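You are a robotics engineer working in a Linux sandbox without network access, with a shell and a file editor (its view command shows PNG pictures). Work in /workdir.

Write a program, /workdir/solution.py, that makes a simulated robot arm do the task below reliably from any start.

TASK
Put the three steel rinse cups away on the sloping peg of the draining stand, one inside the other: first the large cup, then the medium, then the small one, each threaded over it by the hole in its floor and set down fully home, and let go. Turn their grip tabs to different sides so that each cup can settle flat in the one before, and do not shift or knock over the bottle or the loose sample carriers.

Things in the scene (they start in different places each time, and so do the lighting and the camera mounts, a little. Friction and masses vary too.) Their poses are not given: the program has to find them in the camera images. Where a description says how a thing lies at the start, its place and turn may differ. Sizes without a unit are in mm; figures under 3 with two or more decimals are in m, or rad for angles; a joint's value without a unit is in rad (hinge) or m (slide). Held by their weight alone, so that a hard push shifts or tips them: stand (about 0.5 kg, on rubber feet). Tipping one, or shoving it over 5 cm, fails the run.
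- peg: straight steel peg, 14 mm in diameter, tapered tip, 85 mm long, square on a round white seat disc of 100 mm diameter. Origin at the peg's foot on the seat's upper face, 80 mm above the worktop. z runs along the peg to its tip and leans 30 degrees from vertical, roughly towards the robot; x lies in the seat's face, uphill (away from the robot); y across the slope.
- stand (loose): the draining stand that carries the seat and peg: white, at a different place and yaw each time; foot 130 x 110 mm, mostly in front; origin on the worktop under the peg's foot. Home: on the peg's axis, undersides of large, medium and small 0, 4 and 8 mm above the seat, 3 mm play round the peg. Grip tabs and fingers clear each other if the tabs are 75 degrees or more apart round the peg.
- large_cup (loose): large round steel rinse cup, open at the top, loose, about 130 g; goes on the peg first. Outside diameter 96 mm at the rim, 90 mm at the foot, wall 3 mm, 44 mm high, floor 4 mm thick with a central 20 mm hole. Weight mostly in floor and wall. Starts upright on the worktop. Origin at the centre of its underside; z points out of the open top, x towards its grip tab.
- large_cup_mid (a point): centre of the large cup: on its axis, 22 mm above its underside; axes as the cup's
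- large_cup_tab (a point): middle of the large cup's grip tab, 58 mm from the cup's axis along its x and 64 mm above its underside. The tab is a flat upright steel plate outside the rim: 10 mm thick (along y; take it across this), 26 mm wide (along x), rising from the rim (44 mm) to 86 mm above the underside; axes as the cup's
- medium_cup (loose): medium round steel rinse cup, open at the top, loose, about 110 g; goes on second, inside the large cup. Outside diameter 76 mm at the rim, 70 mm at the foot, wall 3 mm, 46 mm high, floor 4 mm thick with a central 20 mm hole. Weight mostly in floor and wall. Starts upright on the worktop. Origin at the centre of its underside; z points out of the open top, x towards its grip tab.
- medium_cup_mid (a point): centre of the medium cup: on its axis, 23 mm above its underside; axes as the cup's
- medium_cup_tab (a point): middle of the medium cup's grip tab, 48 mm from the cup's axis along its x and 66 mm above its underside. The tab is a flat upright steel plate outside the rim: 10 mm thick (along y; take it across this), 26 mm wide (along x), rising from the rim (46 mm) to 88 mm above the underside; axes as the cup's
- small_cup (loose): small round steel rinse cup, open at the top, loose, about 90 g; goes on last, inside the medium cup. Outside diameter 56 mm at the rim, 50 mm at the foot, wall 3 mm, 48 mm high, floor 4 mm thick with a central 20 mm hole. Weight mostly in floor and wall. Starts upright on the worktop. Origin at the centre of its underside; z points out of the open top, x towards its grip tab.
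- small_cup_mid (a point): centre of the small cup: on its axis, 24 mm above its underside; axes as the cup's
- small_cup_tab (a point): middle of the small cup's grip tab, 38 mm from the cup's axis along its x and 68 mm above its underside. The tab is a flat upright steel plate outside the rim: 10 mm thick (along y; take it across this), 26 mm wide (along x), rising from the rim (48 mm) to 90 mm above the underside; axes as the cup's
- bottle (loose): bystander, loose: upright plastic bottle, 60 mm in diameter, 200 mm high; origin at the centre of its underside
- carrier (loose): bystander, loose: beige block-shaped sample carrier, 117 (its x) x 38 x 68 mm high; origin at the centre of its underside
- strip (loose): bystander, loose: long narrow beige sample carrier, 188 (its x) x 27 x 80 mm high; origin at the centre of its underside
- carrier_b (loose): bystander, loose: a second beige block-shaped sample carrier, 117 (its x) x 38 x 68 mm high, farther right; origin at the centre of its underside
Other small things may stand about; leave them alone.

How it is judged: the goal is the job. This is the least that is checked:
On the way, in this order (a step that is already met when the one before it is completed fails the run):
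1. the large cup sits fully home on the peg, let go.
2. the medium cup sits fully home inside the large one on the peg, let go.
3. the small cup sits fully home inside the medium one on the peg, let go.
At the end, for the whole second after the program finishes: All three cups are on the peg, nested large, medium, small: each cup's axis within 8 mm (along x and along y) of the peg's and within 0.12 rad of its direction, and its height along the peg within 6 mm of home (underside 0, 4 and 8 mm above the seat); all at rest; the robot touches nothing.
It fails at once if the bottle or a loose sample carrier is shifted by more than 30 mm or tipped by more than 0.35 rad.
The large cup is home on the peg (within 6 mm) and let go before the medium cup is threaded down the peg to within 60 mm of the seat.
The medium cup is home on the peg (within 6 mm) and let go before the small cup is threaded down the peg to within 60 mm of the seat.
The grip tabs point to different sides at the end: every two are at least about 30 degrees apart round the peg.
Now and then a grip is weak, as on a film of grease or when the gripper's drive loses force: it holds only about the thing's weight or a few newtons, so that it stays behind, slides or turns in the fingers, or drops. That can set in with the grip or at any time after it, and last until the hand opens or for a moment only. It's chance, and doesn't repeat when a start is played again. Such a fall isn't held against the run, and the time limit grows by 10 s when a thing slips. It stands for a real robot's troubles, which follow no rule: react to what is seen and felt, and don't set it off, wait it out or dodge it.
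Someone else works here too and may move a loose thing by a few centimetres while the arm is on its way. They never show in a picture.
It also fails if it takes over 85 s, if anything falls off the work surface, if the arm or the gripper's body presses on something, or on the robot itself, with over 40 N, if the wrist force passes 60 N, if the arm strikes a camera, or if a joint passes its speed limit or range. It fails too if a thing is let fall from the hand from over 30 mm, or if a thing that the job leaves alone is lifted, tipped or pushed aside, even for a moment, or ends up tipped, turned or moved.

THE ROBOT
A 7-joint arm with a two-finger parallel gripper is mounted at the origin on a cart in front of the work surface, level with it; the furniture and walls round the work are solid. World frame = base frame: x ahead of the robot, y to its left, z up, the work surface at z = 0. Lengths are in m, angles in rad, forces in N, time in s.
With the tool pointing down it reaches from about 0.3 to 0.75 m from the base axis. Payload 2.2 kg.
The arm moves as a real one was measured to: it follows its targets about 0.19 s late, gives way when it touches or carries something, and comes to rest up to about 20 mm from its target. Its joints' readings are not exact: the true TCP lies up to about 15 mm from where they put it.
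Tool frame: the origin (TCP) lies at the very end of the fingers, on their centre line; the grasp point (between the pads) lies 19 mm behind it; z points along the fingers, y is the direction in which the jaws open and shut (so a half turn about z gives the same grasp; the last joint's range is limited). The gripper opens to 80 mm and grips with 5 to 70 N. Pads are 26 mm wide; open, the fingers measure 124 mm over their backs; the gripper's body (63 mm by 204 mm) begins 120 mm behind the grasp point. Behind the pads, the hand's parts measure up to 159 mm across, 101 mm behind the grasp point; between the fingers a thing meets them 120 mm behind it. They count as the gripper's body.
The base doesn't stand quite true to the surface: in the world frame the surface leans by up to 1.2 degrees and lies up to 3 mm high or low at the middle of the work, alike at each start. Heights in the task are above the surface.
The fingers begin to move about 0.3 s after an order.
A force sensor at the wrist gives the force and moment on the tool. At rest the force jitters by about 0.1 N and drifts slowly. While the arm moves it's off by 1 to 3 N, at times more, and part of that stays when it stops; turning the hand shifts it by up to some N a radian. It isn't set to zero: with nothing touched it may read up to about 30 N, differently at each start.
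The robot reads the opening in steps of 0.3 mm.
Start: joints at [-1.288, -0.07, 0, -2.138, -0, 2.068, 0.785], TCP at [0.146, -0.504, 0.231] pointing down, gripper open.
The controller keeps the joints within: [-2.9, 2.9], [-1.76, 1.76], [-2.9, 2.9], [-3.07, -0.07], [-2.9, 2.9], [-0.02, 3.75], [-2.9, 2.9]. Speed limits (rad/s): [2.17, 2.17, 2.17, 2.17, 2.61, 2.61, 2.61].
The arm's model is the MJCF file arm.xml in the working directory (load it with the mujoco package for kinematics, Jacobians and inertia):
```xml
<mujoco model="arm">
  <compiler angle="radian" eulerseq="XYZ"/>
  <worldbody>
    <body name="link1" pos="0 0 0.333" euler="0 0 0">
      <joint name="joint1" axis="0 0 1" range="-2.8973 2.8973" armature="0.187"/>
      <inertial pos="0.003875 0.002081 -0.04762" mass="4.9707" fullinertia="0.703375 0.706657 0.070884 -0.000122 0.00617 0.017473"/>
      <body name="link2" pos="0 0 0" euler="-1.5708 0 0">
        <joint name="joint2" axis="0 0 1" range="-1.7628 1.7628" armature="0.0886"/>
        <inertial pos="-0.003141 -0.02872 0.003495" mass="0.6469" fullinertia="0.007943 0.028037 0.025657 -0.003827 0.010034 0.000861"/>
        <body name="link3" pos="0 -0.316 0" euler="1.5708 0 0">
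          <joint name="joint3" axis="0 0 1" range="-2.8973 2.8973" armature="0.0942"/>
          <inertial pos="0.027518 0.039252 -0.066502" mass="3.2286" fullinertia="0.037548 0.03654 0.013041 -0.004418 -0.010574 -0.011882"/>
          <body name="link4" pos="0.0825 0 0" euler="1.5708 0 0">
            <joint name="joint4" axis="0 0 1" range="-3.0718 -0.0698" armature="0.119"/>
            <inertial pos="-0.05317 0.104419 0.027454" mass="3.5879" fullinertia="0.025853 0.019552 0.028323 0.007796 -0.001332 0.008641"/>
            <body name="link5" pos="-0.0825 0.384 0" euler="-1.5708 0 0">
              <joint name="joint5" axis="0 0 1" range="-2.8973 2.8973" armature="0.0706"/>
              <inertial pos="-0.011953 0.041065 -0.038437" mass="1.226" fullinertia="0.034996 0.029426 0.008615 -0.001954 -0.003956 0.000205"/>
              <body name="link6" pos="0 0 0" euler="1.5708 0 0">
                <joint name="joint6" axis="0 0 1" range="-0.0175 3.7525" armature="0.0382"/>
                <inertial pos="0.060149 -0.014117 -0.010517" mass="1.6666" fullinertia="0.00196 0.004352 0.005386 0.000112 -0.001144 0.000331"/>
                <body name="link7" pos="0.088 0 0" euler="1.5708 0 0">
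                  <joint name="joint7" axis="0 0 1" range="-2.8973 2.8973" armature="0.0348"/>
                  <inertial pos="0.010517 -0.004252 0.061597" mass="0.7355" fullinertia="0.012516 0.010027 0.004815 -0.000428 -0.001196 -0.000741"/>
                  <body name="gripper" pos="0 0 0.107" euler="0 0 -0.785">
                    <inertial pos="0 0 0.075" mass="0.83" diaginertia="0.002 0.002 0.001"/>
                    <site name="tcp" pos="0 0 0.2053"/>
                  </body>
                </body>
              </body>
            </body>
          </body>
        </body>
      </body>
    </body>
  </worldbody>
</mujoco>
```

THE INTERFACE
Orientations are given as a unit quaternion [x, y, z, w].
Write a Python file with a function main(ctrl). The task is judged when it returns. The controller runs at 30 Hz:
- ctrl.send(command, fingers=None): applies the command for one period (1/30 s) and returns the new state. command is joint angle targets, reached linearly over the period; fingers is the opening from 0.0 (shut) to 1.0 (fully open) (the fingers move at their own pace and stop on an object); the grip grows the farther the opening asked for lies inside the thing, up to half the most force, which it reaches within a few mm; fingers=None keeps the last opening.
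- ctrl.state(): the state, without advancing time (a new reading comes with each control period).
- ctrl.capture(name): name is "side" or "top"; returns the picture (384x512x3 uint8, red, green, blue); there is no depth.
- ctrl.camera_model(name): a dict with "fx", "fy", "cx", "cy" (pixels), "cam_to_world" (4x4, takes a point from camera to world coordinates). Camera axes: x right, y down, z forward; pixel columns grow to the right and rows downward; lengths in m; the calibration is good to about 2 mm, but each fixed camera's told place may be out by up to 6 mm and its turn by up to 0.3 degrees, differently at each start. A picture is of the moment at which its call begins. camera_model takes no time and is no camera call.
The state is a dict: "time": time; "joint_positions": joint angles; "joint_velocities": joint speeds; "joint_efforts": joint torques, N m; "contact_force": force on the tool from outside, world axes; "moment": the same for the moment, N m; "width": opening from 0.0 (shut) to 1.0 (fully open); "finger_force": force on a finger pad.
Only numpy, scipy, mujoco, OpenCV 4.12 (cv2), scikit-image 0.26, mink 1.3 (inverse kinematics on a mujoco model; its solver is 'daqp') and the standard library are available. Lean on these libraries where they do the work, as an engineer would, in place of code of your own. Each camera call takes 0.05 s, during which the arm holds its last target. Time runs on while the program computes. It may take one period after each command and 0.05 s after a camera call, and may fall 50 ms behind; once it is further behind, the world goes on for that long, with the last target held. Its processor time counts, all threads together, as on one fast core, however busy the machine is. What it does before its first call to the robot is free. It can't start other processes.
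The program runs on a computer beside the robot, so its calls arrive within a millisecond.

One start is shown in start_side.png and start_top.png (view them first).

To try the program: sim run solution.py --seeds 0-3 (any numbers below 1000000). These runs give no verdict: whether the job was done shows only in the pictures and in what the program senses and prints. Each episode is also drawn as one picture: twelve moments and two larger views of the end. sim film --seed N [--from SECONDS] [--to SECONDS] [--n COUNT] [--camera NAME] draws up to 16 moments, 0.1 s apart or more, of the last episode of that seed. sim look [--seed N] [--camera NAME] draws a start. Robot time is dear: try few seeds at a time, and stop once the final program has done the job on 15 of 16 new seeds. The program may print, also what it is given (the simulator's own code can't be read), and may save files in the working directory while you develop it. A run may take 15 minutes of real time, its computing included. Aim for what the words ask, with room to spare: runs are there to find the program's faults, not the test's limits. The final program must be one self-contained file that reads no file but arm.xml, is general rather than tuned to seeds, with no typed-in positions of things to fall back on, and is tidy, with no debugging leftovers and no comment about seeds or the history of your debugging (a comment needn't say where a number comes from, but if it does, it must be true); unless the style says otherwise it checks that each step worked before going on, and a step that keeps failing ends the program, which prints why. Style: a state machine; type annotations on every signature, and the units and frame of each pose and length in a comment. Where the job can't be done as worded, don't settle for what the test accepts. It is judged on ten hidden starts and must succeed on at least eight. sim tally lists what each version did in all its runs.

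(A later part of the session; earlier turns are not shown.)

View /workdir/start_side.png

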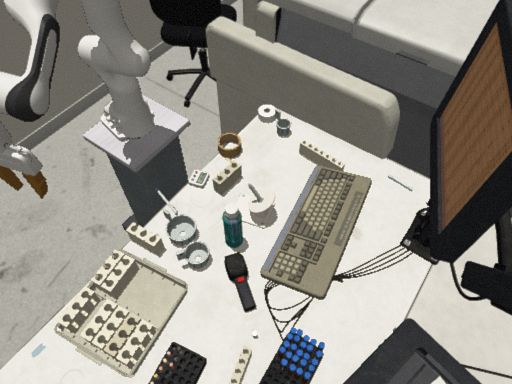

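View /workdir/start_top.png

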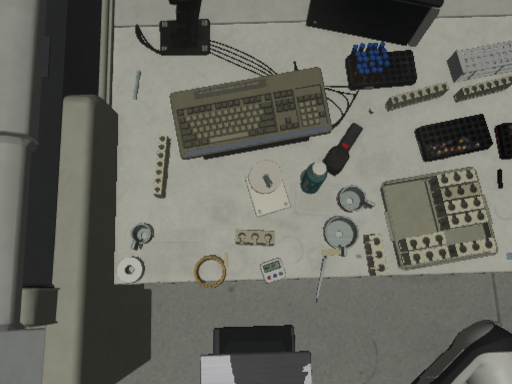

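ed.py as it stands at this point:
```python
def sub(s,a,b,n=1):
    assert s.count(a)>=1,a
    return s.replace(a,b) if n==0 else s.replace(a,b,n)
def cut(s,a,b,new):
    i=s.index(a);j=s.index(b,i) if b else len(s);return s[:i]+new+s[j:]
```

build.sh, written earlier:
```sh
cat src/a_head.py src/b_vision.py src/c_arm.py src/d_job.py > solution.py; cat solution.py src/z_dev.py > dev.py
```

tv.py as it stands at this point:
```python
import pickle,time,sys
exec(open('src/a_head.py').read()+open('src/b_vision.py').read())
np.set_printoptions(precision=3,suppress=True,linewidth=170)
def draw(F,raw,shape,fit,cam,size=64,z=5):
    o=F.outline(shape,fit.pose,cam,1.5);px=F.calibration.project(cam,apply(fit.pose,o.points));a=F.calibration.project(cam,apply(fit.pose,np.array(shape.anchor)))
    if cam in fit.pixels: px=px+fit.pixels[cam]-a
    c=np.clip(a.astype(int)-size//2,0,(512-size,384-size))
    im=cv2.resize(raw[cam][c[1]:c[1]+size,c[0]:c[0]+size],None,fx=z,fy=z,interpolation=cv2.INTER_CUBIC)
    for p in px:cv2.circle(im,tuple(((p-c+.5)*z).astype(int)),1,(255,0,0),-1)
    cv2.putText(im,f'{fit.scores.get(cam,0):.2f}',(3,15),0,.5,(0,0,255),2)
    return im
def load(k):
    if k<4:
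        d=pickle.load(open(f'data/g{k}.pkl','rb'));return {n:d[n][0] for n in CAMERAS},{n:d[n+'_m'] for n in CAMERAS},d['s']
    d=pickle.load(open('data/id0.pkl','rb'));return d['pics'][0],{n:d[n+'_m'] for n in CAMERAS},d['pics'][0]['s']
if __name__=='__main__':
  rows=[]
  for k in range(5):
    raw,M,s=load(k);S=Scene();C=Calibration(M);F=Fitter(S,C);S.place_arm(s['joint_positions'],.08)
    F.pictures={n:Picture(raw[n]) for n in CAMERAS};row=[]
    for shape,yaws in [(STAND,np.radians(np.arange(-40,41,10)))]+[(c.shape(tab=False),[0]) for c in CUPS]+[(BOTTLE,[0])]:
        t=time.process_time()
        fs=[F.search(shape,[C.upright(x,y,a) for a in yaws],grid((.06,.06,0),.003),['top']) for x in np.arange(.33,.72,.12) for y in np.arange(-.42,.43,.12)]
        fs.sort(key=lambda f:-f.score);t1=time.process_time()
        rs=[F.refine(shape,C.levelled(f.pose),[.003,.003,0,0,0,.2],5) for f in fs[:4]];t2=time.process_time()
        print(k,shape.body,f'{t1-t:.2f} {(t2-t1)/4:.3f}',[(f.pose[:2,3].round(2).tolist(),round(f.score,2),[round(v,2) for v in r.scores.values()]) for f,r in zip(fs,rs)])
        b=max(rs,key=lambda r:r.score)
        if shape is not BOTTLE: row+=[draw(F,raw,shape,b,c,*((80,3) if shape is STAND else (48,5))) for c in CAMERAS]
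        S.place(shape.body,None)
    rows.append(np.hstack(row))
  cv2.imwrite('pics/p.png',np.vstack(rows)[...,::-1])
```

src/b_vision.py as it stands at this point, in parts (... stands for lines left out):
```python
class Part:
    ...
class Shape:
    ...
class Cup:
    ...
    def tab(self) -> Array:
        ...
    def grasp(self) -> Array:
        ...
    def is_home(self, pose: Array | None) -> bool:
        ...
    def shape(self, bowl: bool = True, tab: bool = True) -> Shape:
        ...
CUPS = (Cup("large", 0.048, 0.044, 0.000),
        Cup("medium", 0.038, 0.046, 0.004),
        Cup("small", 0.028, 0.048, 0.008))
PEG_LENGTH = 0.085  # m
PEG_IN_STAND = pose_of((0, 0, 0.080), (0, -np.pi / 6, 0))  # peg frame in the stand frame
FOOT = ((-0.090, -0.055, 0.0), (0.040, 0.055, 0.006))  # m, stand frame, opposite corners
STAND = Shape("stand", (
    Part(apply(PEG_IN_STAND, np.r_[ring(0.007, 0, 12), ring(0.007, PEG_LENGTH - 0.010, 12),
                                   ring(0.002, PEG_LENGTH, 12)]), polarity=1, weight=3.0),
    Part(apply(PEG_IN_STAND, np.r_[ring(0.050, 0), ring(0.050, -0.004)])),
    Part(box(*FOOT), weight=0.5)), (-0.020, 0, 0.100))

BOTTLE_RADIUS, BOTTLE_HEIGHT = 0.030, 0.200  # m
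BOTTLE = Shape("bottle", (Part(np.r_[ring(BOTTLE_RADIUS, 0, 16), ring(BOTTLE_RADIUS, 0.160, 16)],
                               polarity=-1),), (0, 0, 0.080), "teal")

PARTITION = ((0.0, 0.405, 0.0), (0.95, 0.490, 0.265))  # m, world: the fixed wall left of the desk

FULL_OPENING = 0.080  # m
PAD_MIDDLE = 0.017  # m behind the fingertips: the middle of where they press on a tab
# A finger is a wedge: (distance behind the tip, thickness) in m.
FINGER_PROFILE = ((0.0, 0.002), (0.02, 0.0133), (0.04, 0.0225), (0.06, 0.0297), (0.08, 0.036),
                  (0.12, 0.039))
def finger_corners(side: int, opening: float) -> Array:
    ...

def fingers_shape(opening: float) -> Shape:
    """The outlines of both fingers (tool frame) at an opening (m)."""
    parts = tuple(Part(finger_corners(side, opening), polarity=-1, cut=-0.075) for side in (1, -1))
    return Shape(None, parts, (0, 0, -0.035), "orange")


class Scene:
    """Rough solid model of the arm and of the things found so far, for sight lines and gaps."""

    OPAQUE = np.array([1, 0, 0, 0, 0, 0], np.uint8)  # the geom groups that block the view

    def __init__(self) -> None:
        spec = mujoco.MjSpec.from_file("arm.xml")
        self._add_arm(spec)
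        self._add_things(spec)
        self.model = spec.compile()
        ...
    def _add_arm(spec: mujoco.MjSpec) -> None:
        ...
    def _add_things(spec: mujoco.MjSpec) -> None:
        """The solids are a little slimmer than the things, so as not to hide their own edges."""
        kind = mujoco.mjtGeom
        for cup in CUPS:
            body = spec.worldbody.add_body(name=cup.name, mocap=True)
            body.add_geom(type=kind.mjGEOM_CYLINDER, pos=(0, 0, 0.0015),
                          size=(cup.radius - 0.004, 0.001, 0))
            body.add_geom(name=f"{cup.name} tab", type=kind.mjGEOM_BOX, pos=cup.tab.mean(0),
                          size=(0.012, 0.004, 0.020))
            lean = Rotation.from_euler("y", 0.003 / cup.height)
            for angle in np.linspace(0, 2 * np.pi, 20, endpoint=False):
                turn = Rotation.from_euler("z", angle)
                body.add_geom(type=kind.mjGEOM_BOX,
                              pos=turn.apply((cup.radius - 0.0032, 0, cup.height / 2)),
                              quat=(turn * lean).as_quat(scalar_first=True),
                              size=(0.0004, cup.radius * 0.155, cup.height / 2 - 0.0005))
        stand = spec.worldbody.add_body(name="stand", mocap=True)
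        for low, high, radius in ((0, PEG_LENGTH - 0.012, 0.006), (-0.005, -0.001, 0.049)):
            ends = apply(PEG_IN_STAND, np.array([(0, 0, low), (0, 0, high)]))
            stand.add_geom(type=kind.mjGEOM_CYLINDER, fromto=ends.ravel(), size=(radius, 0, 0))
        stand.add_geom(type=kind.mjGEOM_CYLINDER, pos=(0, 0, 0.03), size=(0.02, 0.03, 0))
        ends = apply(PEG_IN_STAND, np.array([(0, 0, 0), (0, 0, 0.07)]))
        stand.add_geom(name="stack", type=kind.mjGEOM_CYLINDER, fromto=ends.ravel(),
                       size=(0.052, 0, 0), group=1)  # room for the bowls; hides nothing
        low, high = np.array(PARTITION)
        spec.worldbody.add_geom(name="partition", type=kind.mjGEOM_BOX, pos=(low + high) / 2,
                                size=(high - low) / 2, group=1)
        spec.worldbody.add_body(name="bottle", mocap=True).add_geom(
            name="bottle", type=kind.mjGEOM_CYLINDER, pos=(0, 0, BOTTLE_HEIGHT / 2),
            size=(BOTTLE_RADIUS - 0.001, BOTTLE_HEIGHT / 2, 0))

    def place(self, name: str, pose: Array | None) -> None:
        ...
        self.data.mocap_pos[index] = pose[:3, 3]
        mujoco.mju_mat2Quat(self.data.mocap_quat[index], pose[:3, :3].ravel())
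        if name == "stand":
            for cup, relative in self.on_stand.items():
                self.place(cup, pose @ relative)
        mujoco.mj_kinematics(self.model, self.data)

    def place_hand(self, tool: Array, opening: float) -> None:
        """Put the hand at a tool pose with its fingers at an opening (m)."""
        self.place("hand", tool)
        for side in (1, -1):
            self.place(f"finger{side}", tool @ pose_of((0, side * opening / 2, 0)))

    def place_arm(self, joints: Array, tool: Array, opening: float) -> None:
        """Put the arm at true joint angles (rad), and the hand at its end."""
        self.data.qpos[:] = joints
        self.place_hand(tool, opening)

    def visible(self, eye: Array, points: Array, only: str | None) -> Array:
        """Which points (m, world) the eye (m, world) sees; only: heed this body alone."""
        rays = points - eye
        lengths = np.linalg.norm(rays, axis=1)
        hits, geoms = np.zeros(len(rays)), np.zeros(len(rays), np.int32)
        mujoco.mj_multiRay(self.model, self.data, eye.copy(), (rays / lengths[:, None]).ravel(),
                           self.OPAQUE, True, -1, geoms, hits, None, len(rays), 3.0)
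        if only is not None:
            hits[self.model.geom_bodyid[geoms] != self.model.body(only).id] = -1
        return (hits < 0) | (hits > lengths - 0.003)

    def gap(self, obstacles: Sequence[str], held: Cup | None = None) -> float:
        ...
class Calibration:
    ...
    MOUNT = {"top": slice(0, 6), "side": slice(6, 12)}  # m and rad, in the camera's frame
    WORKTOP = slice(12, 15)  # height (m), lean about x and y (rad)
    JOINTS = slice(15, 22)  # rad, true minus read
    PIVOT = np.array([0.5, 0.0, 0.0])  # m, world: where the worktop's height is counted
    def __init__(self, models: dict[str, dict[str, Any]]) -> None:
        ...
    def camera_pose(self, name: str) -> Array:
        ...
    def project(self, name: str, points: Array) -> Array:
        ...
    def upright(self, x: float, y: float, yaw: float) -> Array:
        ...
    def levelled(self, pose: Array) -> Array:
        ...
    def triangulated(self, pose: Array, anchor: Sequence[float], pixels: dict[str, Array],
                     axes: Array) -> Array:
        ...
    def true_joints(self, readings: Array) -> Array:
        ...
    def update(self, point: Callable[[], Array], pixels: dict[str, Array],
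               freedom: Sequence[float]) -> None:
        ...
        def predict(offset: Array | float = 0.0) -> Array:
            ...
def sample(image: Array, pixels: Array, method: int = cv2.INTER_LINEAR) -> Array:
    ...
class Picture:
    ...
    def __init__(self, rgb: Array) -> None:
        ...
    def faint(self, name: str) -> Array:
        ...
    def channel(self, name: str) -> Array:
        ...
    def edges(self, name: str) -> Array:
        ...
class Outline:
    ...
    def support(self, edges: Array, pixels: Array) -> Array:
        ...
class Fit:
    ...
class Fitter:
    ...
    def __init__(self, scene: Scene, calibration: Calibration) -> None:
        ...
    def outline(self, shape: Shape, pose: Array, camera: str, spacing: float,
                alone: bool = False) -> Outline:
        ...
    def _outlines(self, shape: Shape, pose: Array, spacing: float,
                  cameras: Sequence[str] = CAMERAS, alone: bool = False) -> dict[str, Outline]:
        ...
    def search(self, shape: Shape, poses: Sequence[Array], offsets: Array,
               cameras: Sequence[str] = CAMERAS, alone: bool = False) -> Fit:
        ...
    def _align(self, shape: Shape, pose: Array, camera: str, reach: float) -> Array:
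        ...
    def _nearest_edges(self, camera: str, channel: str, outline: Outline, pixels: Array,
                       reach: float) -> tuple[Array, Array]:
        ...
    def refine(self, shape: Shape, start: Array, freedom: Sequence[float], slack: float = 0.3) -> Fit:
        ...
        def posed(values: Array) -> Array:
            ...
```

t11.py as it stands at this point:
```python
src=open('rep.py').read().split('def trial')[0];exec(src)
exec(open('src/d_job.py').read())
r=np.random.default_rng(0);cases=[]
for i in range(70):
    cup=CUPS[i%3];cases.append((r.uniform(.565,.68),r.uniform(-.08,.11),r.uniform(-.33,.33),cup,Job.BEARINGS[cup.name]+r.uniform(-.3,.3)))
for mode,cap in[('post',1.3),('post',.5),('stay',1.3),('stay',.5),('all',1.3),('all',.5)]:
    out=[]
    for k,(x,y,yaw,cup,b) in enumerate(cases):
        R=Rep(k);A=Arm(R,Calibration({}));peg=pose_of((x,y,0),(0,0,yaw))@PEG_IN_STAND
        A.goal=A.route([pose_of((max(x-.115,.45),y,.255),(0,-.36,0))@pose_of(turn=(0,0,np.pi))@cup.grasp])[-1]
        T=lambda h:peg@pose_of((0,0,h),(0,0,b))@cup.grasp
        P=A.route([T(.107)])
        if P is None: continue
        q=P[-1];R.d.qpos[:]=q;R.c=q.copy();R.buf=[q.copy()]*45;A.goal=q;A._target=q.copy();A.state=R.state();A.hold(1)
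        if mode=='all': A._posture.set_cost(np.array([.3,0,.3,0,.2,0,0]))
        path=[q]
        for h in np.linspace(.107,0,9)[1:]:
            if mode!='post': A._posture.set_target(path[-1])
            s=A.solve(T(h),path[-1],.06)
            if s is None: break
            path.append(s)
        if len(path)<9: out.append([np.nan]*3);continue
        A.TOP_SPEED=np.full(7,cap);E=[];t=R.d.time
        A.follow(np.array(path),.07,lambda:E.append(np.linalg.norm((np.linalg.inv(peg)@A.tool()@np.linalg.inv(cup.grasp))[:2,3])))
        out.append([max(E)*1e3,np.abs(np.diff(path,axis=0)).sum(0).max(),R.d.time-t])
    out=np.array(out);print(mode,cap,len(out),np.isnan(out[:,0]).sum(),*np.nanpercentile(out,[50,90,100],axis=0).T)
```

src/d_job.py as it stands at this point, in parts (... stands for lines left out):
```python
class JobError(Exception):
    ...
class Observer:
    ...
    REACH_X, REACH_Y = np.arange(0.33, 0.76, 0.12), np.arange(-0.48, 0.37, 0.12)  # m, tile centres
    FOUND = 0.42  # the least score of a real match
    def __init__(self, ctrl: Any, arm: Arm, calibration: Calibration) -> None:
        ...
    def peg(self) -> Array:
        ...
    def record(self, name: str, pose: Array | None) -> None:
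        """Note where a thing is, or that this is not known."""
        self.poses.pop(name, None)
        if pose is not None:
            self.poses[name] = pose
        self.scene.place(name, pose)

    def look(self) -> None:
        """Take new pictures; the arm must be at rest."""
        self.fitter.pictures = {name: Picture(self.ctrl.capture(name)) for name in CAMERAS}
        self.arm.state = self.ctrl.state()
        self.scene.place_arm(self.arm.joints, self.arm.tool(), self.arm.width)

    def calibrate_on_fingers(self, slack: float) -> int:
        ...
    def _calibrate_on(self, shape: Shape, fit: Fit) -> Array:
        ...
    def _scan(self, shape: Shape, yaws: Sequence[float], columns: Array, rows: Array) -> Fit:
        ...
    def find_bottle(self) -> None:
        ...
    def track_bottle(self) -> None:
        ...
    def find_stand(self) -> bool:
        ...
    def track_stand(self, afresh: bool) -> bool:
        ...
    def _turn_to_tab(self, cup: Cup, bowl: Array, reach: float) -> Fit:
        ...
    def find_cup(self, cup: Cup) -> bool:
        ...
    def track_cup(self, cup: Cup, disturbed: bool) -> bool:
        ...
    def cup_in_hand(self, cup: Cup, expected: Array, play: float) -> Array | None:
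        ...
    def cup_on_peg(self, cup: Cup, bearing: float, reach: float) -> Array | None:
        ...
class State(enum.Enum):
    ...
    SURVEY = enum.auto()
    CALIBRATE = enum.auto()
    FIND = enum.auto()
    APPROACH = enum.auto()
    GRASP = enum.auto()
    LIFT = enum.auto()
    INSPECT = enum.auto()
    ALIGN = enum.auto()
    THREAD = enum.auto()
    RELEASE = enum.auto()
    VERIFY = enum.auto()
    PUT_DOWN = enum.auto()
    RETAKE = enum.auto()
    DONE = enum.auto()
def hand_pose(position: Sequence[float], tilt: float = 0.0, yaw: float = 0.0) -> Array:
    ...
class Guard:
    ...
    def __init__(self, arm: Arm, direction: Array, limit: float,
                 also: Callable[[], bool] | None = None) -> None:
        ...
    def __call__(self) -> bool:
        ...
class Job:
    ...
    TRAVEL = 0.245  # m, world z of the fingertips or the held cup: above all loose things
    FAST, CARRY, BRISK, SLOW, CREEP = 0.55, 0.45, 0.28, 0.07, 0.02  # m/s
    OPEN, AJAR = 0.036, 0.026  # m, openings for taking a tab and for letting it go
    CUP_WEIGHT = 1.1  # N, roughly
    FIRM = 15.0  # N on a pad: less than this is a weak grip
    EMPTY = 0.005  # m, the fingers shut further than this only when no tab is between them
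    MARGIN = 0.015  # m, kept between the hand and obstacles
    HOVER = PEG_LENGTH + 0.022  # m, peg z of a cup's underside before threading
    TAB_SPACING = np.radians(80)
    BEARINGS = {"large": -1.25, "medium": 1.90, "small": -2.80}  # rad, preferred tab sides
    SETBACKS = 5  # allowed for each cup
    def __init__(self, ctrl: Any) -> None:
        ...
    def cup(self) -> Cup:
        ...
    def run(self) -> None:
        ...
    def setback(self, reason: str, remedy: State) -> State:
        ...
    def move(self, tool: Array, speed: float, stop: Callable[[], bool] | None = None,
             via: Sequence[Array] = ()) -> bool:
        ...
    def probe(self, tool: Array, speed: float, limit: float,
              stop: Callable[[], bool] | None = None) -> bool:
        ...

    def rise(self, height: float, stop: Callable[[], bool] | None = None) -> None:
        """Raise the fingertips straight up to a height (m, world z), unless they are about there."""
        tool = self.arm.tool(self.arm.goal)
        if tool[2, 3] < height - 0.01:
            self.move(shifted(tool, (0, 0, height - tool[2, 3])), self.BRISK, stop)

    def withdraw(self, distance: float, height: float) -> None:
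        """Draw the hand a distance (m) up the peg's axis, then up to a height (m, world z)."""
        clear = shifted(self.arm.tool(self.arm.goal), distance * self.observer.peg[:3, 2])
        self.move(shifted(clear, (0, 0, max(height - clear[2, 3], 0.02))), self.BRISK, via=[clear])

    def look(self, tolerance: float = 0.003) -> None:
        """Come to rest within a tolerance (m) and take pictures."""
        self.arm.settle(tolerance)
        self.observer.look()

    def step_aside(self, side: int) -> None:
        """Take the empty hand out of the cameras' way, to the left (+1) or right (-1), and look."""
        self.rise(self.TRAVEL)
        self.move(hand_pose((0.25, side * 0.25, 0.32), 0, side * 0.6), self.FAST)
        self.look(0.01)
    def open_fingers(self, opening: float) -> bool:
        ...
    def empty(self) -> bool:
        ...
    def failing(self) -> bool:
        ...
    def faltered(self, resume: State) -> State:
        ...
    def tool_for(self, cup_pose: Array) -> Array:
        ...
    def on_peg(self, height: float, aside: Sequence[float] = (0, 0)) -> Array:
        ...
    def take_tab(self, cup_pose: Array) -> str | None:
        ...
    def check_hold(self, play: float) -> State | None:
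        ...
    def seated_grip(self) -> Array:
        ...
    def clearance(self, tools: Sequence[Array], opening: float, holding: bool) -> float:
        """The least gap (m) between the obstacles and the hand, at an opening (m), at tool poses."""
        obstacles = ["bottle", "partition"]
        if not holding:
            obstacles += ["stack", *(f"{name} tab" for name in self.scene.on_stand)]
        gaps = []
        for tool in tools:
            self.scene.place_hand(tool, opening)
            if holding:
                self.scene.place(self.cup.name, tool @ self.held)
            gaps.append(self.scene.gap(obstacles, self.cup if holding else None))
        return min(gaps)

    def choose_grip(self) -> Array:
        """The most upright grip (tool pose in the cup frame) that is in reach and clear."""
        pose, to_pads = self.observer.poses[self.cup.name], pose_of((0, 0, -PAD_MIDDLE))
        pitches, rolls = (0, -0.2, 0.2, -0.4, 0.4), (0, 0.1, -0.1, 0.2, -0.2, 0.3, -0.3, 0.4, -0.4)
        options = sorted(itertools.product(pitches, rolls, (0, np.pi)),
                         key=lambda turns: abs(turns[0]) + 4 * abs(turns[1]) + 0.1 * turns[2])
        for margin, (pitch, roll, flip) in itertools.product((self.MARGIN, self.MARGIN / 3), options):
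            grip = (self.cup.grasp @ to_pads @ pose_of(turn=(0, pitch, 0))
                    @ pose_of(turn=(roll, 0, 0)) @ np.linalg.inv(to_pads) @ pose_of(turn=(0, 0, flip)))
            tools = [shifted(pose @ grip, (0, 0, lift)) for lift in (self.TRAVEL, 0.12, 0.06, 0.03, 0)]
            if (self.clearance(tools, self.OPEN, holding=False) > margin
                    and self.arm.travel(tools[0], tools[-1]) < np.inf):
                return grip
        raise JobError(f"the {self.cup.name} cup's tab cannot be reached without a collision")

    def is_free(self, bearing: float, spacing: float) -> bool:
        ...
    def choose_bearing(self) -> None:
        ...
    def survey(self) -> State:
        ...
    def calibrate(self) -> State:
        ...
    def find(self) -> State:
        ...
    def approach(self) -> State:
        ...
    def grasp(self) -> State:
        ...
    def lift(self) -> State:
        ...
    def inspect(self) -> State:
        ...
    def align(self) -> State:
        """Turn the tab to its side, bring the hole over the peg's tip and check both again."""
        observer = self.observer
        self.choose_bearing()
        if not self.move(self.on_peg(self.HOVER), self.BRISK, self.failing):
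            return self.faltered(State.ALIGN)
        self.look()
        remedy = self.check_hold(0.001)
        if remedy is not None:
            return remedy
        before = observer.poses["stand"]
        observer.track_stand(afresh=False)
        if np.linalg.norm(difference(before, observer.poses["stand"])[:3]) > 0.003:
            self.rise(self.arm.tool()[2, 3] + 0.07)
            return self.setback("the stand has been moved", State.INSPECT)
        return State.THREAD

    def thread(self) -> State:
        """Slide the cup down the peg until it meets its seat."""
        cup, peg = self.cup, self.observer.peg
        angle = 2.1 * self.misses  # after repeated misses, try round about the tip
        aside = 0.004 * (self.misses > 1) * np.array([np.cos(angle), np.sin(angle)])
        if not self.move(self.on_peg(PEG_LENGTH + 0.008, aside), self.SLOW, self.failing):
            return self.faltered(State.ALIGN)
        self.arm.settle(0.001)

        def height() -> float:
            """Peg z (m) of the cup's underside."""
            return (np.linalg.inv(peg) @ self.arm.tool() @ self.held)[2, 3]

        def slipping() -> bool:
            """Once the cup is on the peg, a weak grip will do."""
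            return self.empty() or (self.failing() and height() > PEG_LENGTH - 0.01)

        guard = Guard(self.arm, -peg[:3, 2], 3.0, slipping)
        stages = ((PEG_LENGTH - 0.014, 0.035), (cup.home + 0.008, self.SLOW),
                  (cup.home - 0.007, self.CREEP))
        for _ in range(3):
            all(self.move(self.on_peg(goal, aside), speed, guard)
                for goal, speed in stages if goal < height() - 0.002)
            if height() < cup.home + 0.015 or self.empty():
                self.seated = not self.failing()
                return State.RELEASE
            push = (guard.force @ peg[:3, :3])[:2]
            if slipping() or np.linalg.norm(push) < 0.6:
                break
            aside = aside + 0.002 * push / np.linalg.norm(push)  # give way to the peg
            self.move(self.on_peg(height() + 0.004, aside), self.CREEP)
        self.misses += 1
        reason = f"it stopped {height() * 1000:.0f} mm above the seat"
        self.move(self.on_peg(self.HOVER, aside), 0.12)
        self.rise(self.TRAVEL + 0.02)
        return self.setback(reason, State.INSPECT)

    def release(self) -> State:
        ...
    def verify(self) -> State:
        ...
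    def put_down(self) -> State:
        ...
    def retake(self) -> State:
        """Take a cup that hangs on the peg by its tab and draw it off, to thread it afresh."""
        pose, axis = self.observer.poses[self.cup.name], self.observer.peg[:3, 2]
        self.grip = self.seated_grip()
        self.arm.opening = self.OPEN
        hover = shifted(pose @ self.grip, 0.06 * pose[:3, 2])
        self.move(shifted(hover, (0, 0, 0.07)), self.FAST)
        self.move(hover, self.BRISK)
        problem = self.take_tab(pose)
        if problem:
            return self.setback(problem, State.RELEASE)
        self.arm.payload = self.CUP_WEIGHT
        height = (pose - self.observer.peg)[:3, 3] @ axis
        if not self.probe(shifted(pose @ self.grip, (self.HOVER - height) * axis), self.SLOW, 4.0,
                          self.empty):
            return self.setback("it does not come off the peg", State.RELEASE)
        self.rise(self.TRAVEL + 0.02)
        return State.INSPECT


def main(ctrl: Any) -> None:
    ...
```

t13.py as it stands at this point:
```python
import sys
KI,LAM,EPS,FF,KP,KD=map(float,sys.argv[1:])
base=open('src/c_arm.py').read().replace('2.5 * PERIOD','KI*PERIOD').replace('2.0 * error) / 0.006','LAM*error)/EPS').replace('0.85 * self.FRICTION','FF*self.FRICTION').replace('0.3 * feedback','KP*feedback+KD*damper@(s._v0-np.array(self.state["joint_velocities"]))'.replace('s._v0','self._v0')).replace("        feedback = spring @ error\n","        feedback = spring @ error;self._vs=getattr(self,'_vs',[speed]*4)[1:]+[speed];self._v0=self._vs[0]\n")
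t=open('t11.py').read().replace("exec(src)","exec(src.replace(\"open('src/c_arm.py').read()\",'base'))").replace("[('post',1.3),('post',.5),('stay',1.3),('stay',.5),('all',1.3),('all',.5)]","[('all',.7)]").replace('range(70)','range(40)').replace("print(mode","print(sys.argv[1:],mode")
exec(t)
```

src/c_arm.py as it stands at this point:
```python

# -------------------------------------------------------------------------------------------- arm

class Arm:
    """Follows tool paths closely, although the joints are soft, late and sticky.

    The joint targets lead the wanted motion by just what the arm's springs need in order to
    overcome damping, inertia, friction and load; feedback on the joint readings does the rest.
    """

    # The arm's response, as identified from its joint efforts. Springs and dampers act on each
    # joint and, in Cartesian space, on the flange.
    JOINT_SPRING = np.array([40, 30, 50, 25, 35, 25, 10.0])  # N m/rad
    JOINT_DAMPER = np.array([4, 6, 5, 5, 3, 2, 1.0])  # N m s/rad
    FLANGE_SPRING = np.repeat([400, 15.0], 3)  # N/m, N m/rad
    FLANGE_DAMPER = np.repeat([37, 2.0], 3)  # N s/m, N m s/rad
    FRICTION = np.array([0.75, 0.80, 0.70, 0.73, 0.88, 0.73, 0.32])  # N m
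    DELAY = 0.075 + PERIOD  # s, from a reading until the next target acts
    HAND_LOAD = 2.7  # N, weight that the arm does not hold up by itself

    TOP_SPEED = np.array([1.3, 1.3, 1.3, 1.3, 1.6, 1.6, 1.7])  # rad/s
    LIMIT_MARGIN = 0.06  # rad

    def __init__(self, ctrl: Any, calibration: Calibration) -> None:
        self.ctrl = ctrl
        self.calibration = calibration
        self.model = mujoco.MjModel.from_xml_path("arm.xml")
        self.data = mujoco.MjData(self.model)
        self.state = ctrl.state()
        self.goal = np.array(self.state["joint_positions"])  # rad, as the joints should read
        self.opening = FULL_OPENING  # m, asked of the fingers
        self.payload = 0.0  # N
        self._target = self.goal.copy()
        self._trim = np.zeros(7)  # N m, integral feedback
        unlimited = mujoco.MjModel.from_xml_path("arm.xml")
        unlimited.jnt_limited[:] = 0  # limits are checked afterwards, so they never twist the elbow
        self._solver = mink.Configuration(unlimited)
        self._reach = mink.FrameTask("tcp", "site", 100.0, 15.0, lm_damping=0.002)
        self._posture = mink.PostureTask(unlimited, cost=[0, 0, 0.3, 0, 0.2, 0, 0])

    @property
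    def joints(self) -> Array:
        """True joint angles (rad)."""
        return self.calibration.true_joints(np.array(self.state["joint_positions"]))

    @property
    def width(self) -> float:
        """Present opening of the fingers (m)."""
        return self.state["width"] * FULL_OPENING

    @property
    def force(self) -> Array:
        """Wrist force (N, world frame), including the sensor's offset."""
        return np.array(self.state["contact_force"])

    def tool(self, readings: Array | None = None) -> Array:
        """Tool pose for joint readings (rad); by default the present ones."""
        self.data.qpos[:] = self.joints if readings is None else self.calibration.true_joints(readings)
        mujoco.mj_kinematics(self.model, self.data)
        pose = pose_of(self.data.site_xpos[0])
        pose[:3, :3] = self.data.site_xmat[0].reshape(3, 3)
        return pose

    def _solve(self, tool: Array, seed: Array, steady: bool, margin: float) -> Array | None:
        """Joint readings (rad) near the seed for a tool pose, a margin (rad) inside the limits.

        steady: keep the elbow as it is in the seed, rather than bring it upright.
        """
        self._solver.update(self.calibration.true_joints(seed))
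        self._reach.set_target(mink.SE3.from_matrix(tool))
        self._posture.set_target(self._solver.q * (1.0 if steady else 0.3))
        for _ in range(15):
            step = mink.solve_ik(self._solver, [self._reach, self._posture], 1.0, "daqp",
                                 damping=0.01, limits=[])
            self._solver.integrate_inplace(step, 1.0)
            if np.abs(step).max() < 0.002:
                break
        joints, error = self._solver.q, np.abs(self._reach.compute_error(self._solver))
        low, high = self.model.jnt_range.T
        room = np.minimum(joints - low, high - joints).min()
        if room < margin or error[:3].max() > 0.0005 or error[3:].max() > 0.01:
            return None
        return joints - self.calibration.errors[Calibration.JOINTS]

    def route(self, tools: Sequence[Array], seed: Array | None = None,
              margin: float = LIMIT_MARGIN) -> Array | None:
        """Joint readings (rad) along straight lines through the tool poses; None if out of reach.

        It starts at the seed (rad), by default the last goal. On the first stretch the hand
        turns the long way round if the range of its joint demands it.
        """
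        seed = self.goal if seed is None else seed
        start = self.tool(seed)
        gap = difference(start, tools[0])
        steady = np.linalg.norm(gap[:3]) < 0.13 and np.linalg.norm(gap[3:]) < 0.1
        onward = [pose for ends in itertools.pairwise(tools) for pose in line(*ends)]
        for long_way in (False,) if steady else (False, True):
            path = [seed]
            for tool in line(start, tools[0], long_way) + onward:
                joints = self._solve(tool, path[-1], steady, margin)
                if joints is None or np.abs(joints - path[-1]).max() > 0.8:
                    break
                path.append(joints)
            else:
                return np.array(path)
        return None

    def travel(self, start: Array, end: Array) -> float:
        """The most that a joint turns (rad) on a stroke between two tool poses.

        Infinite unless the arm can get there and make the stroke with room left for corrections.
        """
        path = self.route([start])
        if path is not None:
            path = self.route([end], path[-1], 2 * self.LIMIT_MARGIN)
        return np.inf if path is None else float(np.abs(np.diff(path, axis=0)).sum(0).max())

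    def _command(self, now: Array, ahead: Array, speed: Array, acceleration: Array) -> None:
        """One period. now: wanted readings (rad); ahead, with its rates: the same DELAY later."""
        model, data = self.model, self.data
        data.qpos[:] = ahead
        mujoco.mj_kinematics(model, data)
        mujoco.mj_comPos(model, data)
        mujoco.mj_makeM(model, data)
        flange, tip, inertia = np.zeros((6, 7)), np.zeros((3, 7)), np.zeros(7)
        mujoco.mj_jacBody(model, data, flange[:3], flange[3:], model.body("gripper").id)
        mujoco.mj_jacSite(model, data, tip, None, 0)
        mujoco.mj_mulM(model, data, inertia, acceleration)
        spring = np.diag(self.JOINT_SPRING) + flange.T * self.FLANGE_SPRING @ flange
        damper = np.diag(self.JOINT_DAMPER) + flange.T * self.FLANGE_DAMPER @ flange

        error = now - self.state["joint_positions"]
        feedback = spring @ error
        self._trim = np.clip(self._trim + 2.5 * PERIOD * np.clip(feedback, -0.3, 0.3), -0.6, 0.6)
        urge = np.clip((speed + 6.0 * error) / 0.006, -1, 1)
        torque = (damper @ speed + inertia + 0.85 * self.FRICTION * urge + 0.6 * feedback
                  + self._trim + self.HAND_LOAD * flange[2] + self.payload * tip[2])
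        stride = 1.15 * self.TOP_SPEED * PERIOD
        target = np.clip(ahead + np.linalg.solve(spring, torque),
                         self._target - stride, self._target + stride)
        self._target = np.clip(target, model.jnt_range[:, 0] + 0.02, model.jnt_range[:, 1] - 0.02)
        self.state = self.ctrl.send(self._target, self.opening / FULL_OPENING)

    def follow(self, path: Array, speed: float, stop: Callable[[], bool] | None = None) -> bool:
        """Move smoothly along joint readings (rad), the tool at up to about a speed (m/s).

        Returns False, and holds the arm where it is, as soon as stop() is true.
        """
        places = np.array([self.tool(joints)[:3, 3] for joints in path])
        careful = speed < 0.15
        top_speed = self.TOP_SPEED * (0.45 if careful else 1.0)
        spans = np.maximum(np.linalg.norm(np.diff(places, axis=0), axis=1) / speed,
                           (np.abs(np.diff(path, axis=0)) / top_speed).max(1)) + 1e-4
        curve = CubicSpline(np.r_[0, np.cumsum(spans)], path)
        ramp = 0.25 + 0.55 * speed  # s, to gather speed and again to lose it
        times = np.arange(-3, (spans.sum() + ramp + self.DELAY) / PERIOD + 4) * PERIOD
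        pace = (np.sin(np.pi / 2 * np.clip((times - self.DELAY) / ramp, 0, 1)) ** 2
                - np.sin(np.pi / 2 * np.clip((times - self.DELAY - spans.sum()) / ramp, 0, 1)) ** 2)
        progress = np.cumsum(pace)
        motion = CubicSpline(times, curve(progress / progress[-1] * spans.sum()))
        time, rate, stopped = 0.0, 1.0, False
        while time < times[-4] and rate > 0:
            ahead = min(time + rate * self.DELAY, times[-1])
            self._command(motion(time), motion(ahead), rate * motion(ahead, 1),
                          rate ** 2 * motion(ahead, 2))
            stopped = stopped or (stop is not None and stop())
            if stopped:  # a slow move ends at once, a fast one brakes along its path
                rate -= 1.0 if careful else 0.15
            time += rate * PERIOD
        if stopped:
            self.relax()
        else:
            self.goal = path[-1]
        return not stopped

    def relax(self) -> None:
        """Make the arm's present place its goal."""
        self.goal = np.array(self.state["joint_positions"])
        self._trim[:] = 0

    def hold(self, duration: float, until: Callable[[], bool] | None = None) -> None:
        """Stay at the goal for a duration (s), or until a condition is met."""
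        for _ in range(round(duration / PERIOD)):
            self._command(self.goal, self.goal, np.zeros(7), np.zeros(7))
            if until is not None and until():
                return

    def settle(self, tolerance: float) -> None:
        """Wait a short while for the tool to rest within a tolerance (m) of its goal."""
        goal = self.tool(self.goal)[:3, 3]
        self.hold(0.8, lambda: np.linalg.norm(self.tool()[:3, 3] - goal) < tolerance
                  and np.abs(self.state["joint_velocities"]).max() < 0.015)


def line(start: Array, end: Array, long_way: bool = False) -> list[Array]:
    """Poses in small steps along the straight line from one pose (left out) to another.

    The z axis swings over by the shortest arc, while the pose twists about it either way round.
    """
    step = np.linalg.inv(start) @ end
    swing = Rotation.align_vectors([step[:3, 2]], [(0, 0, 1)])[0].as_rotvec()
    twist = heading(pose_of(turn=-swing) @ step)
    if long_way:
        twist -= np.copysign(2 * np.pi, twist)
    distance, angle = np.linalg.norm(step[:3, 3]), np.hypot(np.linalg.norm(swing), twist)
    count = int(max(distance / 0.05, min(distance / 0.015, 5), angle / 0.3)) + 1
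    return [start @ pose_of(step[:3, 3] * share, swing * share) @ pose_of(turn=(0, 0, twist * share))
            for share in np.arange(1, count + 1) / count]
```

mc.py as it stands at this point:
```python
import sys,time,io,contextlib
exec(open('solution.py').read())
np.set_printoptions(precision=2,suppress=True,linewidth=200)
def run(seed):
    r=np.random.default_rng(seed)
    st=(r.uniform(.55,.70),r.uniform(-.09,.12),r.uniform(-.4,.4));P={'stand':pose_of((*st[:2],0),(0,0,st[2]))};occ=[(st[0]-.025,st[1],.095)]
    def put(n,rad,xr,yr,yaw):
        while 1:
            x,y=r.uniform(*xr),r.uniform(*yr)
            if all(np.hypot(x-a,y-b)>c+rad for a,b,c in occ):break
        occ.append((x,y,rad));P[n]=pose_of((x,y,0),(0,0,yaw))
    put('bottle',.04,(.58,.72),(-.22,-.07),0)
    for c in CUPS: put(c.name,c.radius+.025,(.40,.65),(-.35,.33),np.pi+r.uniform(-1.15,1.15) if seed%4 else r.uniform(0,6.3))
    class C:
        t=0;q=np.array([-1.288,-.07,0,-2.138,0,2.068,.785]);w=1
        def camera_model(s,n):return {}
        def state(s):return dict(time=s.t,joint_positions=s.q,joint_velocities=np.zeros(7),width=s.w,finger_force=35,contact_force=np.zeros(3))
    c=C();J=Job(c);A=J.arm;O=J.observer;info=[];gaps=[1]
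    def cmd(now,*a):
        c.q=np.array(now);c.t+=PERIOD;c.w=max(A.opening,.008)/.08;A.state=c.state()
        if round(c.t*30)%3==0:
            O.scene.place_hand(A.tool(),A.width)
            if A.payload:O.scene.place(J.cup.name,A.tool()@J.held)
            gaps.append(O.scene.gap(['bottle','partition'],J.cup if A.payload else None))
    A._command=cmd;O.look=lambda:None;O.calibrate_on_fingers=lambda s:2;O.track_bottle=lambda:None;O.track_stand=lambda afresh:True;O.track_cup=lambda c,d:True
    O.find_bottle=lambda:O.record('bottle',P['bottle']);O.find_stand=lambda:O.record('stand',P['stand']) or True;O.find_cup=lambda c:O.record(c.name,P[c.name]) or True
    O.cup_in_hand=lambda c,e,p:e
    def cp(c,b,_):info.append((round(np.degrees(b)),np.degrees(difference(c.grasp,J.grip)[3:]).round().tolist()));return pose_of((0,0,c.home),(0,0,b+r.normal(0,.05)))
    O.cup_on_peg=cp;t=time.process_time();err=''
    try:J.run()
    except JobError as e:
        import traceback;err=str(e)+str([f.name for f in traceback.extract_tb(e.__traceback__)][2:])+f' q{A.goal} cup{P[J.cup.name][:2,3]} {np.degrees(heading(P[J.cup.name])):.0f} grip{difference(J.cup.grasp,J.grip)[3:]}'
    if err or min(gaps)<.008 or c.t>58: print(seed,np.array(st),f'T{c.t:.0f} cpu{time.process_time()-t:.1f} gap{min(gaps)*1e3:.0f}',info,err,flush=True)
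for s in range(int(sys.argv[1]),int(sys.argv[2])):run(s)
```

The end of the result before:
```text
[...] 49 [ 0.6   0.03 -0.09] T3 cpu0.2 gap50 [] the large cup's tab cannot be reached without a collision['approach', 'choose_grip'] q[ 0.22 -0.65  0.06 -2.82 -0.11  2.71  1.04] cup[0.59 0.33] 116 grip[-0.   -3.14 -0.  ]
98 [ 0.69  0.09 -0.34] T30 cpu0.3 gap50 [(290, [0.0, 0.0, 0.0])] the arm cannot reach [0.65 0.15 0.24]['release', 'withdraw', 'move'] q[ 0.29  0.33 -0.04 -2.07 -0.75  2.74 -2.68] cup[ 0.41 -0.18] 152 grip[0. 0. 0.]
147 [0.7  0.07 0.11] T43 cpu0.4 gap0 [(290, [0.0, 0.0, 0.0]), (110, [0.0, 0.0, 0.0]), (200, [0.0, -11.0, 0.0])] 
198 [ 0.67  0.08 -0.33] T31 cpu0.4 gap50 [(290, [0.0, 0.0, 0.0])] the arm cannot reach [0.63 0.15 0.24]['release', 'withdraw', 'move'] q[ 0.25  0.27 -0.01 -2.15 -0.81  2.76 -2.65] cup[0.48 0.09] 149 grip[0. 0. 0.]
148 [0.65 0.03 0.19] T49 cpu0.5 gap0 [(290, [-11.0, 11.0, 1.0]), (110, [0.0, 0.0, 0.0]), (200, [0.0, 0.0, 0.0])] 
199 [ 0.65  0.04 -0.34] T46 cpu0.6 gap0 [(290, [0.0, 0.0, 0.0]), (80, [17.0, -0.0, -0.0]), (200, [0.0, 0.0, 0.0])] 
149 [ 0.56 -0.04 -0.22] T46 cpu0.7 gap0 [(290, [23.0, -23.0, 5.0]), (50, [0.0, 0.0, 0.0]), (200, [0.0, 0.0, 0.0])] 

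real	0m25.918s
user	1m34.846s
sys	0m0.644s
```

```bash
cd /workdir; cat > t14.py <<'E'
exec(open('solution.py').read())
S=Scene();m=S.model;r=np.random.default_rng(0);bad={}
S.place('bottle',pose_of((.6,-.15,0)));S.place('stand',pose_of((.6,.05,0)))
for i in range(3000):
    S.place_hand(hand_pose((r.uniform(.4,.65),r.uniform(-.3,.3),r.uniform(.05,.3)),r.choice([0,.2,r.uniform(0,.5)]),r.uniform(-1,1)),.036)
    for o in('bottle','partition','stack'):
        for g in np.flatnonzero(np.isin(m.geom_bodyid,[m.body(n).id for n in('hand','finger1')])).tolist():
            d=[mujoco.mj_geomDistance(m,S.data,g,m.geom(o).id,x,None) for x in(.05,2.)]
            for k in(0,1):
                if d[k]==0: bad[k,o,int(m.geom_type[g])]=bad.get((k,o,int(m.geom_type[g])),0)+1
print(mujoco.__version__,bad)
E
python t14.py
```

```text
3.10.0 {(1, 'partition', 6): 91, (1, 'partition', 7): 140, (0, 'partition', 6): 10, (1, 'stack', 5): 2, (1, 'stack', 6): 2}
```

```bash
cd /workdir; python - <<'E'
from ed import *
s=open('src/b_vision.py').read()
s=cut(s,"        ends = apply(PEG_IN_STAND, np.array([(0, 0, 0), (0, 0, 0.07)]))",'        spec.worldbody.add_body(name="bottle"',"")
s=sub(s,'name="bottle", type=','type=')
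s=sub(s,'body.add_geom(name=f"{cup.name} tab", type=kind.mjGEOM_BOX, pos=cup.tab.mean(0),\n                          size=(0.012, 0.004, 0.020))',"body.add_geom(type=kind.mjGEOM_BOX, pos=cup.tab.mean(0), size=(0.012, 0.004, 0.020))")
s=cut(s,"    def gap(","# -----","\n")
s=sub(s,''', for sight lines and gaps."""

    OPAQUE = np.array([1, 0, 0, 0, 0, 0], np.uint8)  # the geom groups that block the view
''',''', for sight lines."""
''');s=sub(s,"self.OPAQUE,","None,")
s=cut(s,"    def place_hand","    def visible",'''    def place_arm(self, joints: Array, tool: Array, opening: float) -> None:
        """Put the arm at true joint angles (rad), the hand at a tool pose and an opening (m)."""
        self.data.qpos[:] = joints
        self.place("hand", tool)
        for side in (1, -1):
            self.place(f"finger{side}", tool @ pose_of((0, side * opening / 2, 0)))

''')
s=sub(s,'''class Scene:''','''HAND_BODY = grid((0.032, 0.102, 0.033), 0.0113) * (0.94, 1, 1) + (0, 0, -0.172)  # m, tool frame


def hand_points(opening: float) -> Array:
    """Points (m, tool frame) spread over the hand's body and its fingers at an opening (m)."""
    return np.r_[HAND_BODY, finger_corners(1, opening), finger_corners(-1, opening)]


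@dataclass(frozen=True)
class Obstacle:
    """A box, or the cylinder about its z axis that fits in it."""
    pose: Array
    corners: Array  # m, in the frame of the pose
    is_round: bool = False

    def distance(self, points: Array) -> float:
        """The least distance (m) from any of the points (m, world); 0 if one is inside."""
        half = np.ptp(self.corners, axis=0) / 2
        local = np.abs(apply(np.linalg.inv(self.pose), points) - self.corners.mean(0))
        if self.is_round:
            local = np.c_[np.hypot(local[:, 0], local[:, 1]), np.zeros(len(local)), local[:, 2]]
        return float(np.linalg.norm(np.maximum(local - half, 0), axis=1).min())


class Scene:''')
s=sub(s,"PARTITION = ((0.0, 0.405, 0.0), (0.95, 0.490, 0.265))  # m, world: the fixed wall left of the desk","PARTITION = box((0.0, 0.405, 0.0), (0.95, 0.490, 0.265))  # m, world: fixed wall left of the desk")
open('src/b_vision.py','w').write(s)
s=open('src/d_job.py').read()
s=sub(s,'''    def look(self) -> None:''','''    def obstacles(self, with_stand: bool) -> list[Obstacle]:
        """The things tall enough to be in the hand's way, with or without the stand and its cups."""
        things = [Obstacle(np.eye(4), PARTITION)]
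        if "bottle" in self.poses:
            corners = np.r_[ring(BOTTLE_RADIUS, 0), ring(BOTTLE_RADIUS, BOTTLE_HEIGHT)]
            things.append(Obstacle(self.poses["bottle"], corners, is_round=True))
        if with_stand:
            things += [Obstacle(self.peg, np.r_[ring(radius, 0), ring(radius, height)], is_round=True)
                       for radius, height in ((0.052, 0.058), (0.007, PEG_LENGTH))]
            things += [Obstacle(self.poses["stand"] @ self.scene.on_stand[cup.name], cup.tab)
                       for cup in CUPS if cup.name in self.scene.on_stand]
        return things

    def look(self) -> None:''')
s=cut(s,'        obstacles = ["bottle", "partition"]',"    def choose_grip",'''        points = hand_points(opening)
        if holding:
            bowl = np.r_[ring(self.cup.radius, 0), ring(self.cup.radius, self.cup.height)]
            points = np.r_[points, apply(self.held, np.r_[bowl, self.cup.tab])]
        points = np.concatenate([apply(tool, points) for tool in tools])
        return min(thing.distance(points) for thing in self.observer.obstacles(not holding))

''')
s=sub(s,"pitches, rolls = (0, -0.2, 0.2, -0.4, 0.4), (0, 0.1, -0.1, 0.2, -0.2, 0.3, -0.3, 0.4, -0.4)","pitches, rolls = np.linspace(-0.6, 0.6, 7), np.linspace(-0.4, 0.4, 9)")
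s=sub(s,"abs(turns[0]) + 4 * abs(turns[1]) + 0.1 * turns[2])","turns[0] ** 2 + abs(turns[1]) + 0.05 * turns[2])")
s=cut(s,"    def withdraw","    def look(self, tol",'''    def withdraw(self, distance: float, height: float) -> None:
        """Draw the hand a distance (m) up the peg's axis, then up to a height (m, world z).

        On the way up it turns a little towards the middle of its last joint's range.
        """
        clear = shifted(self.arm.tool(self.arm.goal), distance * self.observer.peg[:3, 2])
        above = shifted(clear, (0, 0, max(height - clear[2, 3], 0.02)))
        self.move(above @ pose_of(turn=(0, 0, -0.1 * self.arm.goal[6])), self.BRISK, via=[clear])

''')
s=sub(s,"            self.rise(self.arm.tool()[2, 3] + 0.07)\n","            self.withdraw(0.005, self.TRAVEL + 0.04)\n")
s=sub(s,"self.rise(self.TRAVEL + 0.02)","self.withdraw(0.005, self.TRAVEL + 0.04)",0)
open('src/d_job.py','w').write(s)
s=open('src/c_arm.py').read()
s=sub(s,"path[-1], 2 * self.LIMIT_MARGIN)","path[-1], 0.13)");s=sub(s,"path = self.route([start])\n","path = self.route([start], margin=0.08)\n");s=sub(s,"LIMIT_MARGIN = 0.06","LIMIT_MARGIN = 0.04")
open('src/c_arm.py','w').write(s)
s=open('mc.py').read()
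s=cut(s,"            O.scene.place_hand","    A._command","            gaps.append(J.clearance([A.tool()],A.width,bool(A.payload)) if A.payload or len(J.waiting) and np.linalg.norm((A.tool()-P['stand'])[:2,3])>.2 else min(o.distance(apply(A.tool(),hand_points(A.width))) for o in O.obstacles(False)))\n")
open('mc.py','w').write(s)
E
sh build.sh; export OMP_NUM_THREADS=1; time (printf '%s\n' "0 100" "100 200" "200 300" "300 400" | xargs -P4 -L1 python mc.py)
```

```text
207 [0.59 0.01 0.31] T44 cpu0.8 gap4 [(290, [23.0, -0.0, 0.0]), (100, [0.0, 0.0, 0.0]), (210, [0.0, 0.0, 0.0])] 
107 [0.65 0.01 0.  ] T43 cpu1.0 gap7 [(290, [0.0, -34.0, 0.0]), (110, [0.0, 0.0, 0.0]), (200, [0.0, 0.0, 0.0])] 
114 [ 0.66 -0.06 -0.05] T3 cpu0.6 gap116 [] the large cup's tab cannot be reached without a collision['approach', 'choose_grip'] q[ 0.22 -0.65  0.06 -2.82 -0.11  2.71  1.04] cup[0.48 0.33] 115 grip[-0.   -3.14 -0.  ]
215 [ 0.69 -0.08  0.4 ] T44 cpu0.7 gap6 [(10, [0.0, 0.0, 0.0]), (110, [0.0, 0.0, 0.0]), (220, [0.0, 0.0, 0.0])] 
49 [ 0.6   0.03 -0.09] T3 cpu0.6 gap180 [] the large cup's tab cannot be reached without a collision['approach', 'choose_grip'] q[ 0.22 -0.65  0.06 -2.82 -0.11  2.71  1.04] cup[0.59 0.33] 116 grip[-0.   -3.14 -0.  ]
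149 [ 0.56 -0.04 -0.22] T45 cpu1.3 gap6 [(260, [23.0, -11.0, 2.0]), (50, [0.0, 0.0, 0.0]), (170, [0.0, 0.0, 0.0])] 
347 [0.59 0.04 0.19] T44 cpu1.0 gap8 [(260, [11.0, -23.0, 2.0]), (110, [0.0, 0.0, 0.0]), (350, [0.0, 0.0, 0.0])] 
264 [ 0.61  0.01 -0.12] T35 cpu1.0 gap22 [(230, [-18.0, -0.0, 179.0]), (50, [0.0, 0.0, 0.0])] the arm cannot reach [0.45 0.34 0.12]['approach', 'move'] q[ 0.69 -0.33 -0.05 -2.66  0.11  2.94 -2.38] cup[0.41 0.31] 30 grip[-0.1  -0.6  -0.03]
271 [0.67 0.09 0.08] T44 cpu1.0 gap8 [(290, [0.0, 0.0, 0.0]), (110, [6.0, -23.0, 1.0]), (200, [0.0, 0.0, 0.0])] 
176 [ 0.69 -0.06  0.35] T47 cpu0.9 gap4 [(320, [0.0, 0.0, 0.0]), (110, [-18.0, -0.0, 179.0]), (220, [-11.0, 11.0, 1.0])] 

real	1m21.986s
user	5m3.776s
sys	0m0.816s
```

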